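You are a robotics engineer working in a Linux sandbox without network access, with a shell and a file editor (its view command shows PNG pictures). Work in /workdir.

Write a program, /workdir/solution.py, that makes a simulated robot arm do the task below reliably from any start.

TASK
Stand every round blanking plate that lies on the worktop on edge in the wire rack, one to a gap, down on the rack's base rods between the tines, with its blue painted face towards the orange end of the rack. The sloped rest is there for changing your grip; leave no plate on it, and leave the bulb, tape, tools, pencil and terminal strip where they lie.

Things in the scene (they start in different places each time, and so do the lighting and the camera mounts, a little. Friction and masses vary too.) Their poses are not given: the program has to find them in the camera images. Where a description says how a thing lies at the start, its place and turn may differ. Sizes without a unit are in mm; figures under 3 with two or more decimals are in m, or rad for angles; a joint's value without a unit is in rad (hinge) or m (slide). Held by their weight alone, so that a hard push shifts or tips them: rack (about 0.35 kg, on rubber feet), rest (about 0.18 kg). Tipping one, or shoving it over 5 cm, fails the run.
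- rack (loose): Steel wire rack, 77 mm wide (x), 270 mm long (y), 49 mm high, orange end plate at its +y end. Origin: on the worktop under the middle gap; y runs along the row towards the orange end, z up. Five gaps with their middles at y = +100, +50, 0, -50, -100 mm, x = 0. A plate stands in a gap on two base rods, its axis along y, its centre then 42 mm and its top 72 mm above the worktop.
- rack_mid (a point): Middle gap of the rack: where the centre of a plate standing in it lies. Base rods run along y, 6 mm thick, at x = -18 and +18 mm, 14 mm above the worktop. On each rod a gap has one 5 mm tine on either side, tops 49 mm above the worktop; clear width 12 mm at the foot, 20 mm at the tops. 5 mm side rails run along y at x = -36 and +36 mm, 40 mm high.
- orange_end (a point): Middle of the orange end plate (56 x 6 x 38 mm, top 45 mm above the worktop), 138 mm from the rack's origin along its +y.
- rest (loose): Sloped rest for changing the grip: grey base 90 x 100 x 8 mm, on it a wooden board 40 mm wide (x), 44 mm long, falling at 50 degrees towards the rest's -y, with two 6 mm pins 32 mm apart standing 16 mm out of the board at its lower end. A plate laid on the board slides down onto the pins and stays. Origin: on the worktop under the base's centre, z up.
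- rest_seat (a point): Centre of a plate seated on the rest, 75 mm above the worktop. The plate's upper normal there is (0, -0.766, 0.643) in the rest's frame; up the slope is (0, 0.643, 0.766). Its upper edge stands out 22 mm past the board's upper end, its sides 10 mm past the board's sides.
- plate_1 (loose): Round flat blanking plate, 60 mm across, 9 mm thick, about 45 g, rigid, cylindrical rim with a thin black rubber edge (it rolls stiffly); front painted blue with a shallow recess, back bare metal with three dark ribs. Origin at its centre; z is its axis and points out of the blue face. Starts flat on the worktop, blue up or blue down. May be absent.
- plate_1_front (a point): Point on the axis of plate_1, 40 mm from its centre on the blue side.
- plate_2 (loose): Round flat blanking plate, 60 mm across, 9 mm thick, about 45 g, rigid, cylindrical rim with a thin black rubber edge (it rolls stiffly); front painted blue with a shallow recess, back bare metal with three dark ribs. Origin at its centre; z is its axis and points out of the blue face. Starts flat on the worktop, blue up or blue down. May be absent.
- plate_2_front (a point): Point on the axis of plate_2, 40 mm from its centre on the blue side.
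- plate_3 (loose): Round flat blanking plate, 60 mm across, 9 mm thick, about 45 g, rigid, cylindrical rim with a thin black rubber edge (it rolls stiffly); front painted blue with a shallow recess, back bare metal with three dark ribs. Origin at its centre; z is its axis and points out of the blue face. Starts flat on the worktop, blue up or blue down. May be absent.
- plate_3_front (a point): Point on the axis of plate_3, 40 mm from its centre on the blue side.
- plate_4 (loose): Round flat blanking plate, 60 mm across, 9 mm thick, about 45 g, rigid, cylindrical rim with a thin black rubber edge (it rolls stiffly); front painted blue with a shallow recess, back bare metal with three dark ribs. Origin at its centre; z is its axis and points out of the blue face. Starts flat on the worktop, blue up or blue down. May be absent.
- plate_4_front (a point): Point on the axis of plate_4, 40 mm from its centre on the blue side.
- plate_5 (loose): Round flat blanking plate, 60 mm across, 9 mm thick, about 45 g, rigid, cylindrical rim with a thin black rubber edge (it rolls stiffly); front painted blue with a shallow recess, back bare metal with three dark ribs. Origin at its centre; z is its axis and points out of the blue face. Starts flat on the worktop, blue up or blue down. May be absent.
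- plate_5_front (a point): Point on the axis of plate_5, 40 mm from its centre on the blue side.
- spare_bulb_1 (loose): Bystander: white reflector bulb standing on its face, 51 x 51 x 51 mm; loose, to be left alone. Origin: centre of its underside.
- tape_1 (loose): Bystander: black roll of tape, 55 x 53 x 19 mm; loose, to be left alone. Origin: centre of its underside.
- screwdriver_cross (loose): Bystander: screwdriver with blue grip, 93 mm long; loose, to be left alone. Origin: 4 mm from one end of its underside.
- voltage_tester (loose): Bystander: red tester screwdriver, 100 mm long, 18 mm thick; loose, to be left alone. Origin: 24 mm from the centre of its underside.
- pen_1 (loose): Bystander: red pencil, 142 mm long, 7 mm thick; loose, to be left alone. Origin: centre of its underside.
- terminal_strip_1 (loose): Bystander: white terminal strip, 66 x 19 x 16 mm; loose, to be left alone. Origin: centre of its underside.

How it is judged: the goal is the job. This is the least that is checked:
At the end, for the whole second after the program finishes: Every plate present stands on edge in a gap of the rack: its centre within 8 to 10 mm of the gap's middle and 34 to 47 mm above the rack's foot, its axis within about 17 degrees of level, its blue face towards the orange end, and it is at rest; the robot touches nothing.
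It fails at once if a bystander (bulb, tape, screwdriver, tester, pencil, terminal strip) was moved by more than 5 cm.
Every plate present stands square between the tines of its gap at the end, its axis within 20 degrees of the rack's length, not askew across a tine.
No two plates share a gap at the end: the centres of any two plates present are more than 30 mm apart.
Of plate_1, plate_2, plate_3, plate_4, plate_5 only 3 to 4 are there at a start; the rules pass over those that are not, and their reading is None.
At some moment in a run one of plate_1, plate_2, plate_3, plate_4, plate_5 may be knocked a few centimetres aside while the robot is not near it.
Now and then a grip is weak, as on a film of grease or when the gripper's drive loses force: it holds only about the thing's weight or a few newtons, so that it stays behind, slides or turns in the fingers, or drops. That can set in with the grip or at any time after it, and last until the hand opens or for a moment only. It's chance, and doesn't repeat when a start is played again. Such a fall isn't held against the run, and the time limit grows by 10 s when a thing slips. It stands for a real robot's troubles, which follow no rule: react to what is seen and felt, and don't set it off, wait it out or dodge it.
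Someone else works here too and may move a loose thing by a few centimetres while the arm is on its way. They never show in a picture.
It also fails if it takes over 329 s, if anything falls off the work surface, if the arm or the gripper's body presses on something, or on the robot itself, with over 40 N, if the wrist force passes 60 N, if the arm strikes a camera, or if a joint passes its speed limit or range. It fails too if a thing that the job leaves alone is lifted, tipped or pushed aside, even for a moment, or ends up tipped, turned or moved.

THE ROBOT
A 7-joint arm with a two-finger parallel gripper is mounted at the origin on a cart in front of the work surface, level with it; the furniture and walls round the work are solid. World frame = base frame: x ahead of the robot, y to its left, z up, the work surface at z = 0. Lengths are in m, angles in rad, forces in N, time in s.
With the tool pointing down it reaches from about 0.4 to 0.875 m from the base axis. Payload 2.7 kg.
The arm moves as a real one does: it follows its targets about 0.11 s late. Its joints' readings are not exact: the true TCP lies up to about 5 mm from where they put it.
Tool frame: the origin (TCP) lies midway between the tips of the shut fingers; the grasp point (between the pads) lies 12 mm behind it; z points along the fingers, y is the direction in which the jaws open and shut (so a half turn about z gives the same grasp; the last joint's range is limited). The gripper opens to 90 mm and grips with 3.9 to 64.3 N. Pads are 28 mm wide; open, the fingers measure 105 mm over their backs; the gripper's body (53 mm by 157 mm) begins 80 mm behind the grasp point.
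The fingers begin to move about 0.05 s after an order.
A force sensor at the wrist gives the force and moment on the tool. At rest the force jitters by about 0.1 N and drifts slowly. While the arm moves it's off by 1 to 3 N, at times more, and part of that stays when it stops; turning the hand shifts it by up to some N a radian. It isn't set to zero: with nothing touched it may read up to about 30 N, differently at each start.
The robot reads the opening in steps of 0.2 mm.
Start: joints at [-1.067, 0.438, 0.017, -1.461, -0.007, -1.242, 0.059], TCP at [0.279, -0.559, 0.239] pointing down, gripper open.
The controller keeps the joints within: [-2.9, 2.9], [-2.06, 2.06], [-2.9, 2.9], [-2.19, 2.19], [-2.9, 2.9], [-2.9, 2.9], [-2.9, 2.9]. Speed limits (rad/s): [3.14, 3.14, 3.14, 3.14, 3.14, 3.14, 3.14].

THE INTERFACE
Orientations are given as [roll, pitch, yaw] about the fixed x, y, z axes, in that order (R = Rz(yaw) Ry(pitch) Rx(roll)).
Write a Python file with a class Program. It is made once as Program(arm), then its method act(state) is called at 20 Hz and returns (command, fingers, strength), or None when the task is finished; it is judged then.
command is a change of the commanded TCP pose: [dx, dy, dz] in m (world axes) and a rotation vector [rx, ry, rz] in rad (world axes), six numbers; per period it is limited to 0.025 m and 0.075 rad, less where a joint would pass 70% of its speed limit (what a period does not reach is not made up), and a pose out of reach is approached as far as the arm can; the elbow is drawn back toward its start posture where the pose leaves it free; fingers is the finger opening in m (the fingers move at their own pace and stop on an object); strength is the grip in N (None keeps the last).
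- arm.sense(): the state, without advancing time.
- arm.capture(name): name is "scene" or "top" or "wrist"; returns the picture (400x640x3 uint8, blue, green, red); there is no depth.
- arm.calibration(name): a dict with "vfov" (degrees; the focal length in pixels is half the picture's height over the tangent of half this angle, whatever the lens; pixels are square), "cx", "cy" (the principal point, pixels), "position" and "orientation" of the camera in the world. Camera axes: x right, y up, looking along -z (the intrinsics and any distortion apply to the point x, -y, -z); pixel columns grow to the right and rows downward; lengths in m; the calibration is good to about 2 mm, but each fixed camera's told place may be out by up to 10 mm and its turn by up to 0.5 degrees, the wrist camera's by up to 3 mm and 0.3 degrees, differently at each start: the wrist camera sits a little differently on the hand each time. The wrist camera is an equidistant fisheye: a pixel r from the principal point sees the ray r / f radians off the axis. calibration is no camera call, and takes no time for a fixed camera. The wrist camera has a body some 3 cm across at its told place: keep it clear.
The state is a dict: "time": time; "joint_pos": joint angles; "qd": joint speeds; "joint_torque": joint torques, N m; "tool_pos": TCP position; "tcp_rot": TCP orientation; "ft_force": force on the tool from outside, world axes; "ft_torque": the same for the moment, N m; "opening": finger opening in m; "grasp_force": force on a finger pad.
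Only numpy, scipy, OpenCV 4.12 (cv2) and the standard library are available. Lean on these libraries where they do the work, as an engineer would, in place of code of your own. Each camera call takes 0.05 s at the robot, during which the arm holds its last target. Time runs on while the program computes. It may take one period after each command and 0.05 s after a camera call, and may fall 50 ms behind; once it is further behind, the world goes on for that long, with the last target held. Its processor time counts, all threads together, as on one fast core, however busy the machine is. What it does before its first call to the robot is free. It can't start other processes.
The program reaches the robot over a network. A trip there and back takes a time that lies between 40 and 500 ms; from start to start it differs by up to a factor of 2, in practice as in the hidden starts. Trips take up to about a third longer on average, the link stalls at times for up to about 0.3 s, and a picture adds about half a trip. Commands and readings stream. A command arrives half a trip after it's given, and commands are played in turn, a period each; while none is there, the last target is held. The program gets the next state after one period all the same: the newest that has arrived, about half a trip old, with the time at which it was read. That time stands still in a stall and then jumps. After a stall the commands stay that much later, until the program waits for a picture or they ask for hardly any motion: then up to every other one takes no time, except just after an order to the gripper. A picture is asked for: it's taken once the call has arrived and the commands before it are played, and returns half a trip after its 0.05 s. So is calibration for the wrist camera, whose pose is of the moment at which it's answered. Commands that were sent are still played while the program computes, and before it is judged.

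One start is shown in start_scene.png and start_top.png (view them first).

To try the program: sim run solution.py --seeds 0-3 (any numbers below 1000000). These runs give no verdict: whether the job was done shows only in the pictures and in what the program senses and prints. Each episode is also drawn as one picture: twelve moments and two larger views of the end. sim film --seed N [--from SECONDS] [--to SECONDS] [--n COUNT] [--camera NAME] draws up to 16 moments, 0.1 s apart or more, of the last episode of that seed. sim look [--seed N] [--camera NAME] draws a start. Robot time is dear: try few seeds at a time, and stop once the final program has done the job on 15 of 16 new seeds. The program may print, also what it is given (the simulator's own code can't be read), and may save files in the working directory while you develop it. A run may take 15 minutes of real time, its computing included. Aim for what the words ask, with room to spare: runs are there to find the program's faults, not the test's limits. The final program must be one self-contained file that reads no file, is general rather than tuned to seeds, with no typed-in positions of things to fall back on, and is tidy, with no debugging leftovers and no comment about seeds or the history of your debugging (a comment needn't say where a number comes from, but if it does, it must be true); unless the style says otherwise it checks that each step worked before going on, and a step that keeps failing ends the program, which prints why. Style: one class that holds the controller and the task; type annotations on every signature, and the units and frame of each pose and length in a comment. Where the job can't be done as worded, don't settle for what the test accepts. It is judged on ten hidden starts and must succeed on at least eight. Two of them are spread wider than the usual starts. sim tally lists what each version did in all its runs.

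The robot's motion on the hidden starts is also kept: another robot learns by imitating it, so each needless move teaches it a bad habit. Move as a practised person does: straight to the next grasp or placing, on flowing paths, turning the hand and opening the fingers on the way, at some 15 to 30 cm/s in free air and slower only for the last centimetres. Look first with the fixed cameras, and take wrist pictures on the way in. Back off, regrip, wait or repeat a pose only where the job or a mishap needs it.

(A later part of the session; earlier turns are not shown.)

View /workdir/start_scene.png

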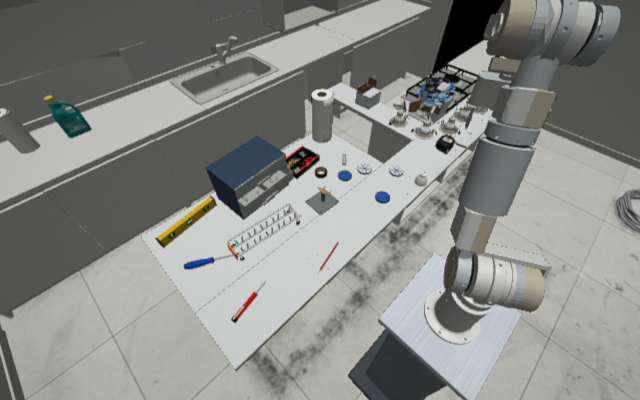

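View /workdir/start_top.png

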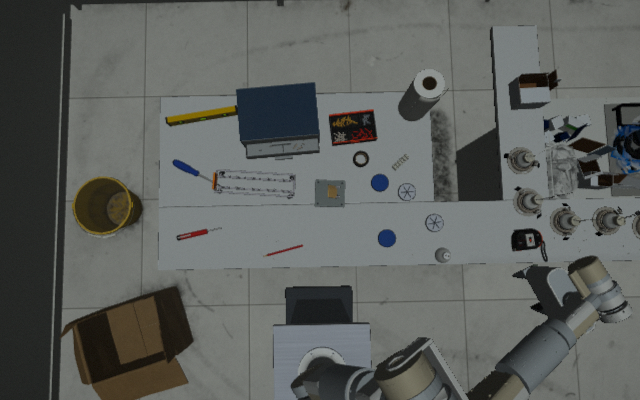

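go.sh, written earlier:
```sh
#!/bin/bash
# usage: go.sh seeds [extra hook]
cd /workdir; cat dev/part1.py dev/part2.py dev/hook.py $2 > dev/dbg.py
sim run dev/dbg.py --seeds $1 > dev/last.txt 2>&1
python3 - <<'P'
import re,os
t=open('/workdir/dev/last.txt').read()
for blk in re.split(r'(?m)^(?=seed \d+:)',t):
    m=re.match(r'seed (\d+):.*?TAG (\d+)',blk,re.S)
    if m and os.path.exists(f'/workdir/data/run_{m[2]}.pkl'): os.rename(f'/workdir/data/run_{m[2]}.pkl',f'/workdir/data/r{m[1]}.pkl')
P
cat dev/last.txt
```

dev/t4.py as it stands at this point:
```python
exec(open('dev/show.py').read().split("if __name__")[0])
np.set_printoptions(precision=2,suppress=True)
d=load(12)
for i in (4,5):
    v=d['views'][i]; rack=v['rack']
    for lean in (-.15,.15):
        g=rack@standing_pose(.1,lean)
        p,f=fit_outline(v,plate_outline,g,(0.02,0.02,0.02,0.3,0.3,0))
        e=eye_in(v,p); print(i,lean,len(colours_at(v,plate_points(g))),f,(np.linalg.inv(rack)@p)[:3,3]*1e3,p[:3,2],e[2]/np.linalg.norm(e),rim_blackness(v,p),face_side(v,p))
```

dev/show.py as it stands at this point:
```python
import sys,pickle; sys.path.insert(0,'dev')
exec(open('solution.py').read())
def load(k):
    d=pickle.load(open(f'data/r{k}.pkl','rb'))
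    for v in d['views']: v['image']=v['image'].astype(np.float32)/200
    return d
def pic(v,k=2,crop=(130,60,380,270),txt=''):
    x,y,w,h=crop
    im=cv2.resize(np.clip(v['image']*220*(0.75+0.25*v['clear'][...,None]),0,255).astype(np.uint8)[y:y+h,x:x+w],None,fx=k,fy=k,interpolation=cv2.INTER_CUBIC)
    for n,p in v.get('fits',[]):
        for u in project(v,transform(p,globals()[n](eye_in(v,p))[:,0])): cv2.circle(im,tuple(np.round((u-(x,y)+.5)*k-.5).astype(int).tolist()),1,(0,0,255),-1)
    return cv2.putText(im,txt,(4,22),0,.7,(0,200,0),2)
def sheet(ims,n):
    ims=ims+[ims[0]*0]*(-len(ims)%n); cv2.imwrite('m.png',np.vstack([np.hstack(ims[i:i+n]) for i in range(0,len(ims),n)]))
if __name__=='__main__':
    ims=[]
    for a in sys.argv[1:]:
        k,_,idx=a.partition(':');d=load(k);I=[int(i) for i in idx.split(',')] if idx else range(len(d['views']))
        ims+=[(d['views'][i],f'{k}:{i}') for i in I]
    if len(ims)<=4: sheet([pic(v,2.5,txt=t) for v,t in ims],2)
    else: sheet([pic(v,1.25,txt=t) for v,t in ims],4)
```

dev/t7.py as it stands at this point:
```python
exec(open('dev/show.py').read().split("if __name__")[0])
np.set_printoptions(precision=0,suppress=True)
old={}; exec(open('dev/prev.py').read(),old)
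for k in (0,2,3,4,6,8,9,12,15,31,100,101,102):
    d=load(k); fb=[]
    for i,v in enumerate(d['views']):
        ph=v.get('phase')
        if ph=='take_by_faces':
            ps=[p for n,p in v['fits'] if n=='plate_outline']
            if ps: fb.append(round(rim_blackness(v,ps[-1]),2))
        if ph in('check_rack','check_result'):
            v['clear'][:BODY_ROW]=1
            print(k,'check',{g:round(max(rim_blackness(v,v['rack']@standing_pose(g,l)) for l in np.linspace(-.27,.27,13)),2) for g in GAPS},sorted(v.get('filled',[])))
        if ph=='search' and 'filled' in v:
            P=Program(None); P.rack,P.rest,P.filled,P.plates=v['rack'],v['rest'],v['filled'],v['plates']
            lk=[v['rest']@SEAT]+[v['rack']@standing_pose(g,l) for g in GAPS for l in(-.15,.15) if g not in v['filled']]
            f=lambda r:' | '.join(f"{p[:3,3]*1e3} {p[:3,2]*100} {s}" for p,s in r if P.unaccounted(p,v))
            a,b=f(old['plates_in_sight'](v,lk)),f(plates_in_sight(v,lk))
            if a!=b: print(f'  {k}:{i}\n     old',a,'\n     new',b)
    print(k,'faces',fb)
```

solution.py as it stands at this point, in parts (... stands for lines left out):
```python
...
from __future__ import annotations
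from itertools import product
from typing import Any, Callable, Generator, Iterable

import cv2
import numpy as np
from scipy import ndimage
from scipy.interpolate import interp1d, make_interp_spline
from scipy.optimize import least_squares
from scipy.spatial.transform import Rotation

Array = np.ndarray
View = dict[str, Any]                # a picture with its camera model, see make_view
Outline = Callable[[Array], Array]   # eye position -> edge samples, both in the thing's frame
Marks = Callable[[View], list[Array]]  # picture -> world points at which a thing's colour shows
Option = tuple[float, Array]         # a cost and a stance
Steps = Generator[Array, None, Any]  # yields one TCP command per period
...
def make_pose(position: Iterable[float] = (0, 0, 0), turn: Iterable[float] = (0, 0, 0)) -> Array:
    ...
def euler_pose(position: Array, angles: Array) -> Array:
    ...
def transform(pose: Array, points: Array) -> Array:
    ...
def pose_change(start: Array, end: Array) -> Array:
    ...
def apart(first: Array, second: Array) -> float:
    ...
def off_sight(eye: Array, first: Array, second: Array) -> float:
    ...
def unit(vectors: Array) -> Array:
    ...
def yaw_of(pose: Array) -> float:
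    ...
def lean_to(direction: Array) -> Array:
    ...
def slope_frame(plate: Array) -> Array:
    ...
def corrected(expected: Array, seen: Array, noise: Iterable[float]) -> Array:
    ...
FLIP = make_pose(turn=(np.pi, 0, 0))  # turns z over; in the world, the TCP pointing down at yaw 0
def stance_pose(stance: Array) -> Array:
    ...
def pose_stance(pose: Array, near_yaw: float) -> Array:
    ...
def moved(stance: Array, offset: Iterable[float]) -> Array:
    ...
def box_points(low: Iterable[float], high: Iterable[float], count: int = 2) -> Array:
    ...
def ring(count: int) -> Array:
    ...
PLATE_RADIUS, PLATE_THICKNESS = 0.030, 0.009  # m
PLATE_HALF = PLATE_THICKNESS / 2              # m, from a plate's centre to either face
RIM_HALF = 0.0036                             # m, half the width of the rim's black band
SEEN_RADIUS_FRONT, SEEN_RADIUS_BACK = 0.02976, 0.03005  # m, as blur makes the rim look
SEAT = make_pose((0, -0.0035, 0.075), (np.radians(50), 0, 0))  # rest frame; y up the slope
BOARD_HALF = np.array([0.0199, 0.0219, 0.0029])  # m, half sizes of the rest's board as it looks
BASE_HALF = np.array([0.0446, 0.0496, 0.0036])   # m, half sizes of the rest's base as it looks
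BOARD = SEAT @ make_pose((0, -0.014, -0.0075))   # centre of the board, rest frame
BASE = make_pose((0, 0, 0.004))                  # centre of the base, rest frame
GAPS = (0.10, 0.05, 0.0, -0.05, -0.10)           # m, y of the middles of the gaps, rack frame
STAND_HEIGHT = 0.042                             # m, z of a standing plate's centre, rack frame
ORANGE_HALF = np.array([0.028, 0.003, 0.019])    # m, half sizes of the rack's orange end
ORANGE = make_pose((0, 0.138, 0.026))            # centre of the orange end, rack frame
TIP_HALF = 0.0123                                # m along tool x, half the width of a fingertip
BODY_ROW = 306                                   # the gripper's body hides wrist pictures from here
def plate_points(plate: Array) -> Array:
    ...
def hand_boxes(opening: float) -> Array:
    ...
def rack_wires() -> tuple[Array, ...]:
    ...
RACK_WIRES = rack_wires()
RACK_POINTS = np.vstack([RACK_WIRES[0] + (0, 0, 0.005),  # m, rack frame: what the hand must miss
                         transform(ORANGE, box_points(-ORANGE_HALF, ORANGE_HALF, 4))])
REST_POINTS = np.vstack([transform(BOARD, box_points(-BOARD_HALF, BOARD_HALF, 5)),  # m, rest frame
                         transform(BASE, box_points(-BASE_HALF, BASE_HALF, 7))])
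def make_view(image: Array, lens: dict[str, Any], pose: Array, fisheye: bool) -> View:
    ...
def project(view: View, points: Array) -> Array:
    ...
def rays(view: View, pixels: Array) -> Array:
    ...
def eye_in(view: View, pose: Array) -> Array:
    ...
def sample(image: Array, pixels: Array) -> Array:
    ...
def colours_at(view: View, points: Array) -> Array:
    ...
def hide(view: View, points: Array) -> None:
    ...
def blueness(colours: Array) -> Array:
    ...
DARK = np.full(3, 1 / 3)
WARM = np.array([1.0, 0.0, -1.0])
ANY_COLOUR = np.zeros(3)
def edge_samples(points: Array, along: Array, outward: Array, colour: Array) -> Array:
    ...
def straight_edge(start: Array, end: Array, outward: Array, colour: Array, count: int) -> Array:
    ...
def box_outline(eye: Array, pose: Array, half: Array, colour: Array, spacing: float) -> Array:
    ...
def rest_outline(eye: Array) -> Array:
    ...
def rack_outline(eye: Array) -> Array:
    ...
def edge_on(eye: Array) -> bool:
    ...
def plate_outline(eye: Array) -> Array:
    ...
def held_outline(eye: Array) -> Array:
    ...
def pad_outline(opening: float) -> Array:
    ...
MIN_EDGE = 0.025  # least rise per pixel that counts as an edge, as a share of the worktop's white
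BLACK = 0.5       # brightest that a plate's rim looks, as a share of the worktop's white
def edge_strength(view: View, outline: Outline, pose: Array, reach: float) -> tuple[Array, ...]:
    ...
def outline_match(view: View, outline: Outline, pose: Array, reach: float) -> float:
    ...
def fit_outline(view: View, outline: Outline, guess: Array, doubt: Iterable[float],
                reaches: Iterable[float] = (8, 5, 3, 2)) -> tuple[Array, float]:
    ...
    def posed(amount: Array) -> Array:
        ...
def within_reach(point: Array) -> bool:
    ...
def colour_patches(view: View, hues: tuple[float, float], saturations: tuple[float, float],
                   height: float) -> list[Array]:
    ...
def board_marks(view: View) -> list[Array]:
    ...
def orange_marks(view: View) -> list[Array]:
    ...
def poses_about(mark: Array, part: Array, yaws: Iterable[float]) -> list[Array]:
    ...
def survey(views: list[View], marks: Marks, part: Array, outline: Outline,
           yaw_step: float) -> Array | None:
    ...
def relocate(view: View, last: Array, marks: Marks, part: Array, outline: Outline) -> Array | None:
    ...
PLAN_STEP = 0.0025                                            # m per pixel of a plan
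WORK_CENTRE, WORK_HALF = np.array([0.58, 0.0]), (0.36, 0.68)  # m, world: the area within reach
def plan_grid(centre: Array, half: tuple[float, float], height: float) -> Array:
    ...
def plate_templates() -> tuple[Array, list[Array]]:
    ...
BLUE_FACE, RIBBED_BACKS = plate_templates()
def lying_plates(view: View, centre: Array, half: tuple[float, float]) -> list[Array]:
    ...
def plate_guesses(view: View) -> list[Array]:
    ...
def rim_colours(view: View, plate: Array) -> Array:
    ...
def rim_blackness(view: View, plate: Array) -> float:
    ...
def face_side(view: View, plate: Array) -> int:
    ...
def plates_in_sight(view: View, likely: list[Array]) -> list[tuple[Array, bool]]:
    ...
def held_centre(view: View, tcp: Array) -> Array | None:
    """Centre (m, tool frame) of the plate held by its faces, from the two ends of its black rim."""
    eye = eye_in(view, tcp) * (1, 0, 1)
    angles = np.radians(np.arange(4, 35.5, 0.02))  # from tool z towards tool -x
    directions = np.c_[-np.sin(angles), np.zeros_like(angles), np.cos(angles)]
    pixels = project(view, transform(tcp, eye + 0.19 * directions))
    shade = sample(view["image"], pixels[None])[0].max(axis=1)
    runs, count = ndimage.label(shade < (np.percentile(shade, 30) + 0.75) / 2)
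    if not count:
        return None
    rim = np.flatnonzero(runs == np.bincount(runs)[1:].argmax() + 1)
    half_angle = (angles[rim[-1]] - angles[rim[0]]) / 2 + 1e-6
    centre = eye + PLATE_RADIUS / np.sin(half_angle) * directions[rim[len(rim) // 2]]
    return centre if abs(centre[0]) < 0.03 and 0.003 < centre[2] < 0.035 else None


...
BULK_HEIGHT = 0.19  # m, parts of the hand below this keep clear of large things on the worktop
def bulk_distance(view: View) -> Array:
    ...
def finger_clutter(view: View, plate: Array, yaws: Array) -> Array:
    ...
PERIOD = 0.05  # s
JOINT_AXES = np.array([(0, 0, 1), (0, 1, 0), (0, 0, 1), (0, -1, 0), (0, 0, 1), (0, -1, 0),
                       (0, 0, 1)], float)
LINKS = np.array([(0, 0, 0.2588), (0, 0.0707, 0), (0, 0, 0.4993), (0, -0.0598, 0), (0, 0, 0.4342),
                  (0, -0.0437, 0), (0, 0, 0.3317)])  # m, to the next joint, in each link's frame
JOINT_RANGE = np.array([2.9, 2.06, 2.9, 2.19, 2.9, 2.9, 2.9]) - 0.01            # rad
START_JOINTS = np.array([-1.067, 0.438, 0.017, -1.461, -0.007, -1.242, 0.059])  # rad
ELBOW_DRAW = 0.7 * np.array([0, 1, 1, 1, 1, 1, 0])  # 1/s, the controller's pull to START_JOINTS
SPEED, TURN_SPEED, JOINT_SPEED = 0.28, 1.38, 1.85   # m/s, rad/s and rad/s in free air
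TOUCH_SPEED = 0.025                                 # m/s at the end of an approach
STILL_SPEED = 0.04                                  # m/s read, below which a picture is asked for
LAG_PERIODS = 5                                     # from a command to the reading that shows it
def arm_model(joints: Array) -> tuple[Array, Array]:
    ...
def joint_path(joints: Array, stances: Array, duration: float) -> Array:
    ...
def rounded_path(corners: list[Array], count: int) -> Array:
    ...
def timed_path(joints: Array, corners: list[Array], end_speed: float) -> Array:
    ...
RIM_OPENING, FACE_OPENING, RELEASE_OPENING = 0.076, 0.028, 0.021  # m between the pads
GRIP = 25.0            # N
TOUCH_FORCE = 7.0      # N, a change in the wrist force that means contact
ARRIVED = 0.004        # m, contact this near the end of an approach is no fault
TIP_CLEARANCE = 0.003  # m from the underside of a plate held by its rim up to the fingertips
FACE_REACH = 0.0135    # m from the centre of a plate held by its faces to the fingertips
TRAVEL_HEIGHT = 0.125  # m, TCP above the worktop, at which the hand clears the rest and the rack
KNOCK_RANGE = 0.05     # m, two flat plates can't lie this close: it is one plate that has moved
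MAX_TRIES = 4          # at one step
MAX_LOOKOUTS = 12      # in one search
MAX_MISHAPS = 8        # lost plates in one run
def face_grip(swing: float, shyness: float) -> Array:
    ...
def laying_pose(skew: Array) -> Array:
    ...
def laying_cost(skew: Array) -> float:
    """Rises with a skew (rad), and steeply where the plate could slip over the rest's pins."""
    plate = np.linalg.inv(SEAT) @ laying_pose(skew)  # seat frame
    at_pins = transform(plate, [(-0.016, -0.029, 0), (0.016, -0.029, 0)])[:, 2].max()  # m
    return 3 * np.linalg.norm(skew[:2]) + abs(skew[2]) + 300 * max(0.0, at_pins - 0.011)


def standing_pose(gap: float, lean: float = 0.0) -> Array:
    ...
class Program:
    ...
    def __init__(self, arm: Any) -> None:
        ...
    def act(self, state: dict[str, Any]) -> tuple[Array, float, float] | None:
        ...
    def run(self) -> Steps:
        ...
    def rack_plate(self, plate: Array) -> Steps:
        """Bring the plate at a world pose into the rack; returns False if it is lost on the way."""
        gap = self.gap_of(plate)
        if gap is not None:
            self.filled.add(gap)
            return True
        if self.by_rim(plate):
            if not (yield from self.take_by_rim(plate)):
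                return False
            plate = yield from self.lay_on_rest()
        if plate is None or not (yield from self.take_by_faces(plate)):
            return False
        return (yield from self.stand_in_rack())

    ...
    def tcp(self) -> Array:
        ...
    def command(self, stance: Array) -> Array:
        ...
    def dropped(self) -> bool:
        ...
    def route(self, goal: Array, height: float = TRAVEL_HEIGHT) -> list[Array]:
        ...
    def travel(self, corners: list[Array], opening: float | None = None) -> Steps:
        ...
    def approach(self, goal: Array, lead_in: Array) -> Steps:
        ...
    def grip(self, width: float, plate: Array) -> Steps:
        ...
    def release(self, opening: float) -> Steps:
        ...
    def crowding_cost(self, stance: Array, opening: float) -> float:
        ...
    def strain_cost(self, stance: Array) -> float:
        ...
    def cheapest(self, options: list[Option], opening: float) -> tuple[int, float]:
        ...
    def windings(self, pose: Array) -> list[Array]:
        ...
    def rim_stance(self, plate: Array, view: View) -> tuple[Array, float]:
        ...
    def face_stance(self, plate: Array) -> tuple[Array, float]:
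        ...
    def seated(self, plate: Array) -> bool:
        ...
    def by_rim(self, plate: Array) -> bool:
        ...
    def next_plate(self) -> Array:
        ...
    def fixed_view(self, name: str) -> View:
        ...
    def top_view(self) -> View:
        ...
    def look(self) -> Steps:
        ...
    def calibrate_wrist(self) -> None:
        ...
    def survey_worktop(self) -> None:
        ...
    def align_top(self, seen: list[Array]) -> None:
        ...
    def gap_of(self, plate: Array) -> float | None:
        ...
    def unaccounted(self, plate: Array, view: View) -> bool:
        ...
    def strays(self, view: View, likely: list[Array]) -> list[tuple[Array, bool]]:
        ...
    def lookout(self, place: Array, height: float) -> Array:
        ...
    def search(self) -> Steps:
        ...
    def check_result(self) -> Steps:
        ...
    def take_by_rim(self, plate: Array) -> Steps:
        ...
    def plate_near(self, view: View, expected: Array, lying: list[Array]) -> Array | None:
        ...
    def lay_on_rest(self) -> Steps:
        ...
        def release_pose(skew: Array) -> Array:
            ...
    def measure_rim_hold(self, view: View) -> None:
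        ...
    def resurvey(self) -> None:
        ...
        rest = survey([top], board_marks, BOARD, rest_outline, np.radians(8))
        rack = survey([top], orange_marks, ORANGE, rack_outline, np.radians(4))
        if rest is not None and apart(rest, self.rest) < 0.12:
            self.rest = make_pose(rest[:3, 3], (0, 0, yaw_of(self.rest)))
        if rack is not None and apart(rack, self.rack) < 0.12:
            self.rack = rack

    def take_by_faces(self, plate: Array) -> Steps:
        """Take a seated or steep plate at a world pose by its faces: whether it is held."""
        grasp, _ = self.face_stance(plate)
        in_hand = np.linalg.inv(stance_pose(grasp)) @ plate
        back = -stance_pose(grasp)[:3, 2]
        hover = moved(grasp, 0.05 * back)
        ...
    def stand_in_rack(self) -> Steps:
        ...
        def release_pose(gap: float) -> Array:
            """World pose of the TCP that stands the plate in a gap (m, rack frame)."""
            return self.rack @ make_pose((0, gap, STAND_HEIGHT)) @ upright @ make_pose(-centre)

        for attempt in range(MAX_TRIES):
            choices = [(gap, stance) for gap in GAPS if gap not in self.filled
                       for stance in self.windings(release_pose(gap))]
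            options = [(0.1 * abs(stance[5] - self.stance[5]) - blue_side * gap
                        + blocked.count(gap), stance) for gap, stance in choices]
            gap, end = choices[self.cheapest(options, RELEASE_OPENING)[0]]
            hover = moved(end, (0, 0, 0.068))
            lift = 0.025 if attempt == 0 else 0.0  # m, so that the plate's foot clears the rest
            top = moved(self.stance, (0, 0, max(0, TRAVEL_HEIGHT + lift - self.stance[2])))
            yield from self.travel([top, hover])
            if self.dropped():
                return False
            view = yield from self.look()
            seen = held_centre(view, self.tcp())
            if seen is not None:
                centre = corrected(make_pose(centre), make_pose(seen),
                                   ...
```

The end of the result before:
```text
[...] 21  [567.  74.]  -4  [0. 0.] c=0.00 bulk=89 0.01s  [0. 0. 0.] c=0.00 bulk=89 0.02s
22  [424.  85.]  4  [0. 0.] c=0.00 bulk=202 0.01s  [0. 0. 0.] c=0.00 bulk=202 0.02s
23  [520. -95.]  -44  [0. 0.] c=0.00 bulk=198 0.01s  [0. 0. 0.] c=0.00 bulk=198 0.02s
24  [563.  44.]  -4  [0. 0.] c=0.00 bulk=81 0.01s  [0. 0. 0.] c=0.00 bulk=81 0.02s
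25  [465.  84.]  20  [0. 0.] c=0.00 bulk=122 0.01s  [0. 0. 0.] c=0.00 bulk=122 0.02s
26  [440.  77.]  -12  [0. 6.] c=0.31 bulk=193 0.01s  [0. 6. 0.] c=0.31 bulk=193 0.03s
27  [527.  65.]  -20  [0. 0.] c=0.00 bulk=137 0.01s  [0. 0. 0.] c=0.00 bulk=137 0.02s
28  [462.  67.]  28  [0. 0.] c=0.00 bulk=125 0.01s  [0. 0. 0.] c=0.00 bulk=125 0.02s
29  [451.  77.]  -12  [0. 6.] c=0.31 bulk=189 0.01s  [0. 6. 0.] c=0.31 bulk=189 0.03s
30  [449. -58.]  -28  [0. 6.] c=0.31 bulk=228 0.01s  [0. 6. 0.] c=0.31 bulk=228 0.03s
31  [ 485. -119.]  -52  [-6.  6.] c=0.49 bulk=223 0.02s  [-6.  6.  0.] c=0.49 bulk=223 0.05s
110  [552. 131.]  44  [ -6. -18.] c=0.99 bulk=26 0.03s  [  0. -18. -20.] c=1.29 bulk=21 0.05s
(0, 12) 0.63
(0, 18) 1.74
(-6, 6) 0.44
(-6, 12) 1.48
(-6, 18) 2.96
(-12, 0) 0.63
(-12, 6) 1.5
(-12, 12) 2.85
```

```bash
cd /workdir && python3 - <<'E'
s=open('solution.py').read()
s=s.replace("plate = np.linalg.inv(SEAT) @ laying_pose(skew)  # seat frame","plate = np.linalg.inv(SEAT) @ laying_pose(skew * (1, 1, 0))  # seat frame").replace("at_pins - 0.011)","at_pins - 0.012)")
open('solution.py','w').write(s)
E
python3 dev/t9.py | tail -9
python3 - <<'E'
exec(open('dev/show.py').read().split("if __name__")[0])
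d=load(110); s=pickle.load(open('data/start_110.pkl','rb'))
top=make_view(s['top'],s['top_cal'],euler_pose(s['top_cal']['position'],s['top_cal']['orientation']),False)
print(top['pose'][:3,3])
b=bulk_distance(top); g=plan_grid(WORK_CENTRE,WORK_HALF,0)
edge=g[(b>0)&(b<.003)]; ims=[]
for i in (3,4):
    v=d['views'][i]; im=cv2.resize(np.clip(v['image']*220,0,255).astype(np.uint8)[:300,100:540],None,fx=2,fy=2,interpolation=cv2.INTER_CUBIC)
    for u in project(v,edge): cv2.circle(im,tuple(np.round((u-(100,0))*2).astype(int).tolist()),1,(0,0,255),-1)
    ims.append(im)
sheet(ims,2)
E
```

View /workdir/m.png

```text
110  [552. 131.]  44  [ -6. -18.] c=0.99 bulk=26 0.03s  [  0. -18.  10.] c=1.62 bulk=26 0.06s
(0, 12) 0.63
(0, 18) 1.44
(-6, 6) 0.44
(-6, 12) 1.18
(-6, 18) 2.66
(-12, 0) 0.63
(-12, 6) 1.2
(-12, 12) 2.55
[0.40341256 0.00228295 1.37261055]
```

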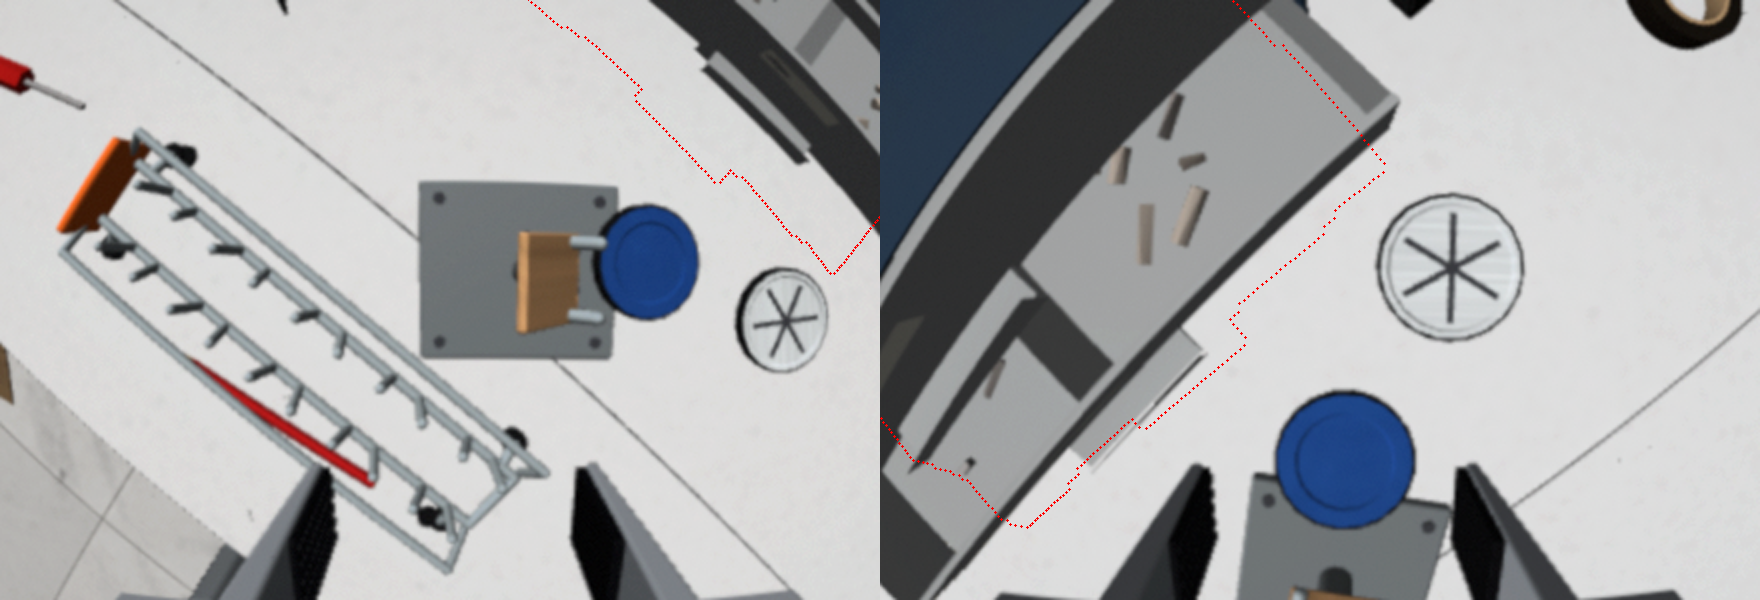

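```bash
cd /workdir && cat > dev/skew.py <<'E'
_B7=Program
class Program(_B7):
    def release(s,w):
        if s.phase=='lay_on_rest':
            T=np.linalg.inv(s.rest@SEAT)@s.tcp()
            print('      skew',T[:3,3]*1e3,np.degrees(Rotation.from_matrix(T[:3,:3]@(make_pose(turn=(0,0,-np.pi/2))@FLIP)[:3,:3].T).as_rotvec()))
        return (yield from super().release(w))
E
dev/go.sh 110 dev/skew.py; sim tally | tail -8
```

```text
seed 110: ran (72.87 s, 0.45 s of it while the program computed)
  peaks (forces smoothed over 0.04 s; joint_speed as a share of its limit): {'wrist_N': 19.61, 'joint_speed': 0.55}; upsets: ['plate_3 knocked at 52.2 s']
  printed:
    TAG 34125
          skew [-0.6  3.4  7.3] [ -6.2 -12.   -0. ]
          skew [-0.7  2.1  6. ] [ -6.1 -12.    0. ]
          skew [-0.2  2.9  6.1] [ -6.2 -12.    0.1]
          WEAK gf 18.7 w 59.3 t 54.37 lay_on_rest
    54.9 s: a plate is not where it should be.
          skew [0.4 2.6 6.4] [ -6.2 -12.    0.1]
          stand_in_rack approach True t=70.16 left [ 0.1 -1.1  3.2] dF [-4.6  0.8 20.7]
    71.38 check_result look#17 q=[  34   33   11 -192   -4  -90 -267] 
    4 plates stand in the rack.
seed 110 drawn, picture: /workdir/pics/film_75_110.png
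1 run
version 16, dev/dbg.py: 1 runs, on seeds 100; peak wrist force 16 N, highest fall 2 mm, largest shift of a thing to be left alone 0 mm
version 17, dev/dbg.py: 1 runs, on seeds 100; peak wrist force 16 N, highest fall 1 mm, largest shift of a thing to be left alone 2 mm
version 18, dev/dbg.py: 1 runs, on seeds 12; peak wrist force 3 N, highest fall 57 mm, largest shift of a thing to be left alone 3 mm
version 19, dev/dbg.py: 1 runs, on seeds 101; peak wrist force 8 N, highest fall 88 mm, largest shift of a thing to be left alone 3 mm
version 20, solution.py: 8 runs, on seeds 104-111; peak wrist force 21 N, highest fall 24 mm, largest shift of a thing to be left alone 4 mm
version 21, dev/dbg.py: 1 runs, on seeds 110; peak wrist force 12 N, highest fall 21 mm, largest shift of a thing to be left alone 0 mm
version 22, dev/dbg.py: 1 runs, on seeds 110; peak wrist force 20 N, highest fall 1 mm, largest shift of a thing to be left alone 0 mm
The program as it stands hasn't run.
```

```bash
cd /workdir && python3 - <<'E'
exec(open('dev/show.py').read().split("if __name__")[0])
np.set_printoptions(precision=1,suppress=True,linewidth=200)
d=load(110); L=d['log']
for i,v in enumerate(d['views']):
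    if v['phase'] in('stand_in_rack','take_by_faces'):
        print(i,v['phase'],[(n[:4],p[:3,3]*1e3) for n,p in v['fits']], held_centre(v,v['tcp'])*1e3 if v['phase'][0]=='s' else '')
for st,stance,f in L:
    if 69.5<st['time']<70.7: print(f"{st['time']:.2f} w{st['opening']*1e3:.1f} g{st['grasp_force']:.0f}",st['tool_pos']*1e3,stance[:3]*1e3,st['ft_force']-L[0][0]['ft_force'])
print([round(l[0]['grasp_force']) for l in L if 65.5<l[0]['time']<69.5])
E
python3 dev/show.py 110:11,15,16,17
```

View /workdir/m.png

```text
2 take_by_faces [('rest', array([570.7, 128.2,   2. ])), ('plat', array([573.7, 125.2,  75.3]))] 
3 stand_in_rack [('rack', array([471.5, 182. ,   0.6]))] [-2.   0.  15.8]
6 take_by_faces [('rest', array([570.8, 127.8,   1.8])), ('plat', array([573.8, 123.3,  73.8]))] 
7 stand_in_rack [('rack', array([471.1, 183.7,   1.5]))] [-0.4  0.  12.8]
10 take_by_faces [('rest', array([570.5, 128.6,   2.1])), ('plat', array([573.4, 125.7,  74.9]))] 
11 stand_in_rack [('rack', array([471.7, 182.2,   1.1]))] [ 2.   0.  14.2]
15 take_by_faces [('rest', array([570.8, 128.5,   2. ])), ('plat', array([573.1, 124.5,  74.1]))] 
16 stand_in_rack [('rack', array([471.5, 182.3,   0.7]))] [4.1 0.  5. ]
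69.51 w9.0 g25 [478.5 184.5 105.8] [474.6 182.3  72.8] [-3.8  0.9  1. ]
69.56 w9.0 g25 [478.  184.8  97.4] [474.6 182.3  68.1] [-2.8  0.1 -0.1]
69.61 w9.0 g25 [477.2 184.8  89.3] [474.6 182.3  64. ] [-5.   2.1  0. ]
69.66 w9.0 g25 [476.9 184.5  82.2] [474.6 182.3  60.6] [-5.3  2.2  0.2]
69.71 w9.0 g25 [476.7 184.1  76.1] [474.6 182.3  57.7] [-3.9  0.4 -0.8]
69.76 w9.0 g25 [476.3 183.6  70.7] [474.6 182.3  55.3] [-4.9 -0.  -1.2]
69.81 w9.0 g25 [475.9 183.2  66.2] [474.4 182.1  53.3] [-4.2 -0.6 -1.5]
69.86 w9.0 g25 [475.6 182.9  62.5] [474.2 182.   51.6] [-3.7  0.1 -0.7]
69.91 w9.0 g25 [475.4 182.6  59.4] [474.1 182.   50.3] [-4.5  0.6 -1.1]
69.96 w9.0 g25 [475.2 182.3  56.8] [474.  182.   49.4] [-2.9  1.  -1.3]
70.01 w9.0 g25 [475.1 182.   54.7] [473.9 182.   48.9] [-4.3  0.6 -0.7]
70.06 w9.0 g25 [475.1 181.6  53. ] [473.9 182.1  48.7] [-5.   0.7 -0.1]
70.11 w9.0 g25 [474.7 181.2  52.2] [474.7 181.2  52.7] [-8.4  2.5 16.2]
70.16 w9.0 g25 [474.7 181.2  52.1] [474.7 181.2  52.7] [-9.1  2.  20.2]
70.21 w9.0 g25 [474.6 181.2  52.1] [474.7 181.2  52.7] [-7.9  1.9 19. ]
70.26 w9.0 g1 [474.5 180.9  52.1] [474.7 181.2  52.7] [-2.   1.6  4.2]
70.31 w12.3 g0 [474.2 180.2  52. ] [474.7 181.2  52.7] [-2.3  2.   2.2]
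70.36 w17.2 g0 [473.8 179.6  51.9] [474.7 181.2  52.8] [-3.3  1.3  0.3]
70.41 w19.7 g0 [473.4 179.4  51.8] [474.7 181.2  53.4] [-4.2  0.5 -0.5]
70.46 w20.5 g0 [473.2 179.4  51.8] [474.7 181.2  54.7] [-4.3  0.6 -0.3]
70.51 w20.9 g0 [473.4 179.6  52.1] [474.7 181.2  57.2] [-3.9  0.9 -0.1]
70.56 w20.9 g0 [473.5 179.8  52.6] [474.7 181.2  61.1] [-3.8  1.2 -0.1]
70.61 w21.1 g0 [473.6 179.9  53.1] [474.7 181.2  66.6] [-4.   0.6  0.1]
70.66 w21.1 g0 [473.3 179.9  53.8] [474.7 181.2  73.8] [-3.7  1.1  0.4]
[0, 0, 0, 0, 0, 0, 0, 0, 0, 0, 0, 0, 0, 25, 25, 25, 25, 25, 25, 25, 25, 25, 25, 25, 25, 25, 25, 25, 25, 25, 25, 25, 25, 25, 25, 25, 25, 25, 25, 25, 25, 25, 25, 25, 25, 25, 25, 25, 25, 25, 25, 25, 25, 25, 25, 25, 25, 25, 25, 25, 25, 25, 25, 25, 25, 25, 25, 25, 25, 25, 25, 25, 25, 25, 25, 25, 25]
```

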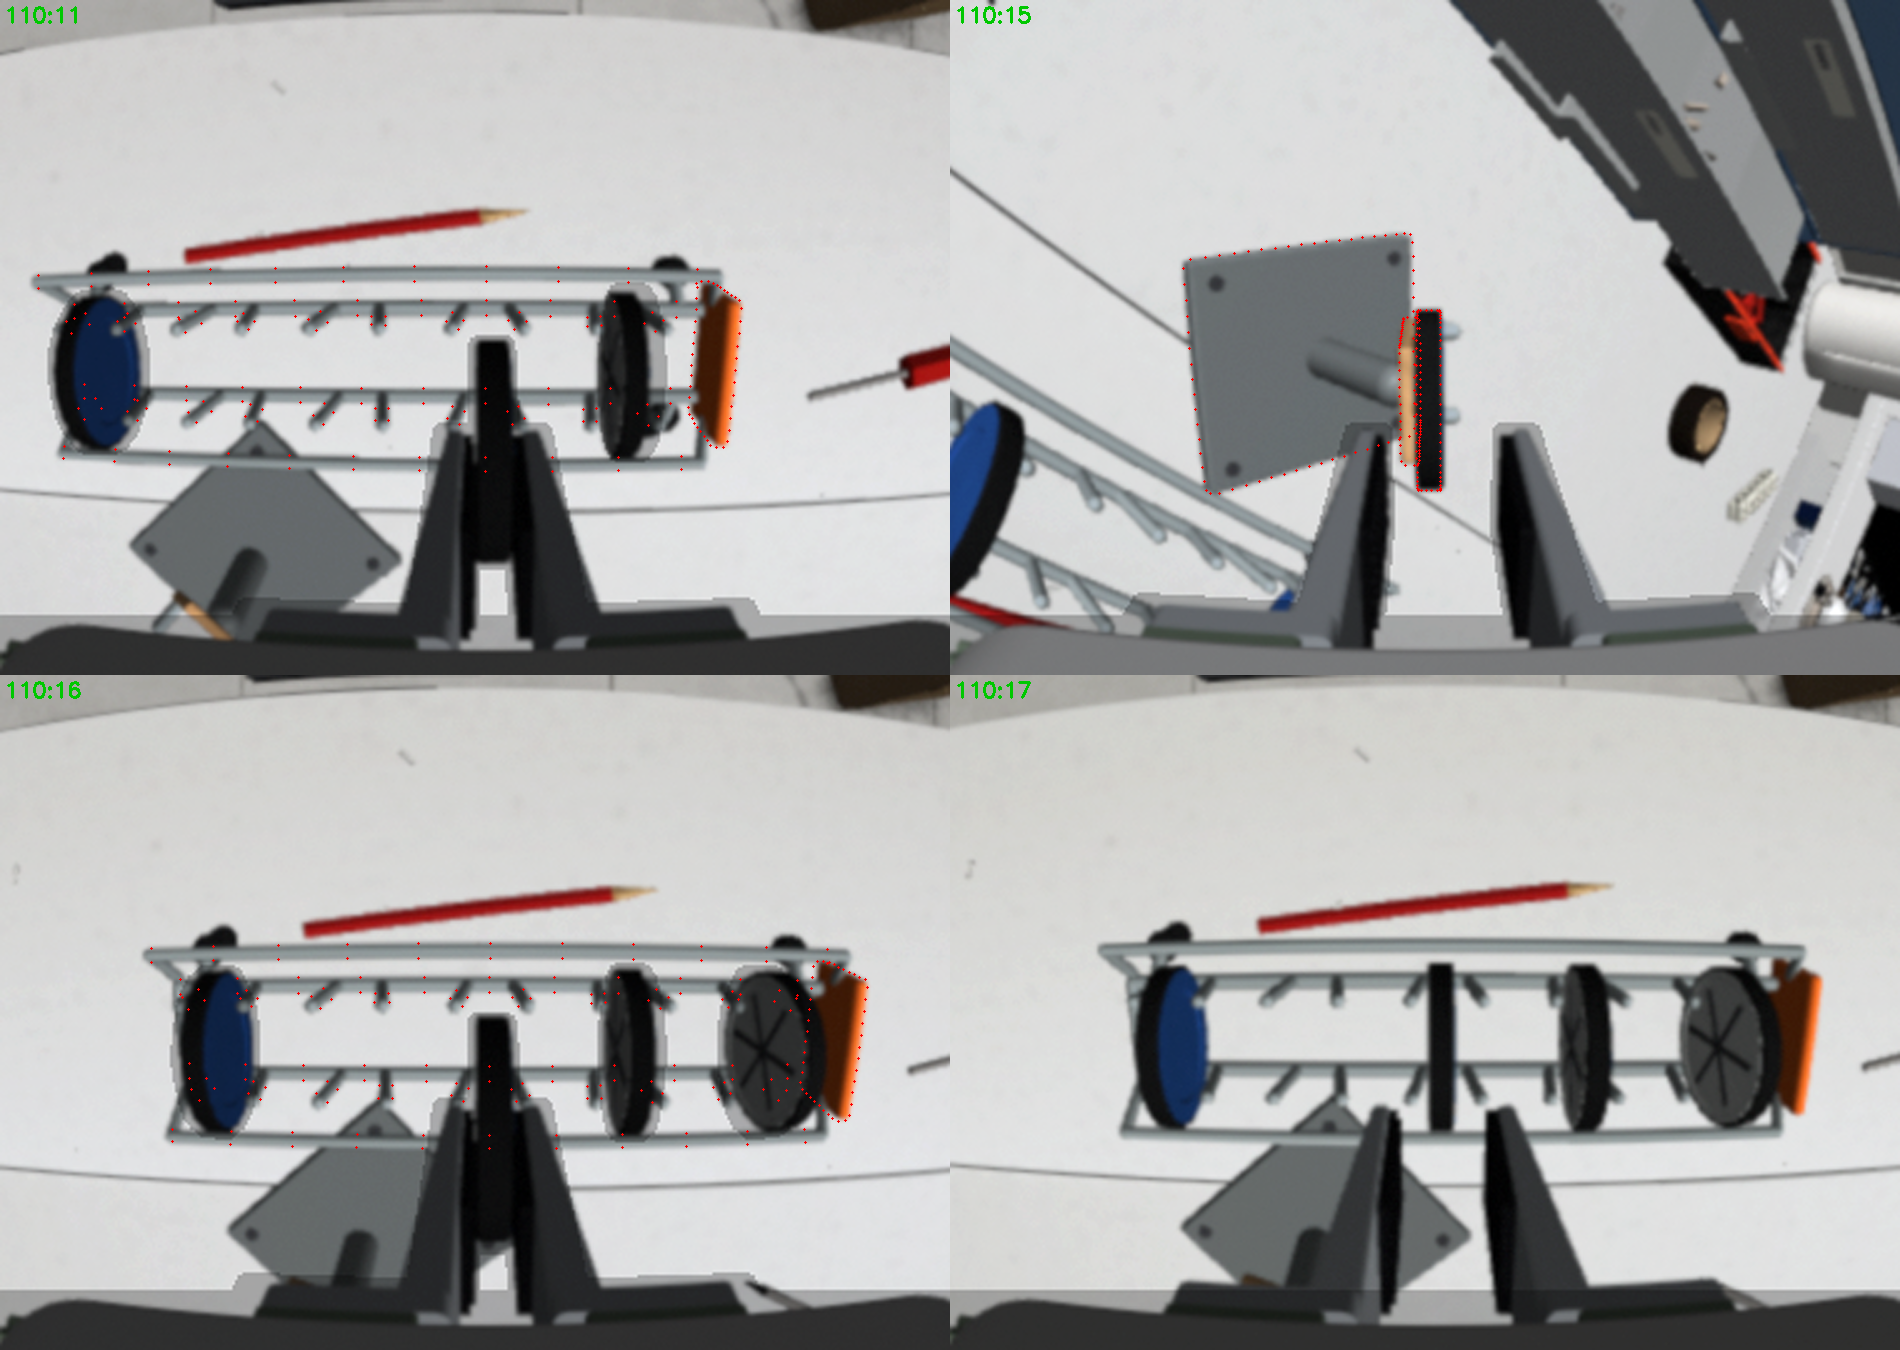

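```bash
cd /workdir && cp solution.py dev/prev.py; python3 - <<'E'
s=open('solution.py').read()
def rep(a,b):
    global s
    assert s.count(a)==1,a
    s=s.replace(a,b)
rep("""    runs, count = ndimage.label(shade < (np.percentile(shade, 30) + 0.75) / 2)
    if not count:
        return None
    rim = np.flatnonzero(runs == np.bincount(runs)[1:].argmax() + 1)
    half_angle = (angles[rim[-1]] - angles[rim[0]]) / 2 + 1e-6
    centre = eye + PLATE_RADIUS / np.sin(half_angle) * directions[rim[len(rim) // 2]]
""","""    rise = ndimage.gaussian_filter1d(shade, 5, order=1) / (angles[1] - angles[0]) / view["focal"]
    darkest = ndimage.uniform_filter1d(shade, 500).argmin()
    falls, rises = (find_peaks(side * rise, height=2 * MIN_EDGE)[0] for side in (-1, 1))
    if not (np.any(falls < darkest) and np.any(rises > darkest)):
        return None
    first, last = falls[falls < darkest][-1], rises[rises > darkest][0]
    half_angle = (angles[last] - angles[first]) / 2
    centre = eye + PLATE_RADIUS / np.sin(half_angle) * directions[(first + last) // 2]
""")
rep("from scipy.spatial","from scipy.signal import find_peaks\nfrom scipy.spatial")
rep("""            if seen is not None:
                centre""","""            if seen is not None and seen[2] > centre[2] - 0.004:  # it can only slide outwards
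                centre""")
open('solution.py','w').write(s)
E
cat > dev/t10.py <<'E'
exec(open('dev/show.py').read().split("if __name__")[0])
np.set_printoptions(precision=1,suppress=True,linewidth=200)
old={}; exec(open('dev/prev.py').read(),old)
f=lambda c:'None' if c is None else f'{c[0]*1e3:.1f},{c[2]*1e3:.1f}'
for k in (0,2,3,4,6,8,9,12,15,31,100,101,102,110):
    print(k,'  '.join(f"{f(old['held_centre'](v,v['tcp']))}>{f(held_centre(v,v['tcp']))}" for v in load(k)['views'] if v.get('phase')=='stand_in_rack'))
E
python3 dev/t10.py
```

```text
0 0.7,14.9>1.7,13.1  2.0,13.5>2.7,11.9  -0.5,16.1>0.4,14.2
2 2.7,12.8>2.6,12.8  1.0,13.2>2.0,11.4  -1.3,13.3>-0.7,12.2
3 0.3,15.1>0.5,14.6  0.3,14.0>1.0,12.3  None>None  None>None
4 -0.6,15.8>0.1,14.4
6 1.3,15.1>2.0,13.7  1.3,16.2>1.8,15.0  1.1,15.0>1.8,13.7  1.4,14.8>2.1,13.2
8 0.9,14.0>1.6,12.4  1.1,12.5>1.8,10.9  None>0.7,13.7
9 0.6,23.6>1.5,21.6  None>None
12 None>None  -0.2,15.2>0.5,13.8  None>None  None>None
15 -0.4,12.7>0.4,11.1  -0.2,13.8>0.6,12.0  None>None  -1.1,14.8>0.0,12.6
31 0.4,16.1>1.2,14.5  -1.0,15.8>-0.5,14.7  -1.7,15.0>-1.0,13.6
100 2.5,11.2>3.5,8.9  1.4,12.4>2.4,10.3  1.8,14.2>2.6,12.6  1.9,13.1>2.8,11.0
101 0.9,14.1>1.8,12.0  0.6,14.6>1.4,12.7  -0.1,14.5>0.7,12.6  -0.2,19.1>0.5,17.6
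102 1.3,15.5>1.9,14.1  1.6,14.8>2.2,13.3  2.0,13.0>2.7,11.3
110 -2.0,15.8>-1.4,14.4  -0.4,12.8>0.2,11.7  2.0,14.2>2.5,12.7  4.1,5.0>3.3,9.3
```

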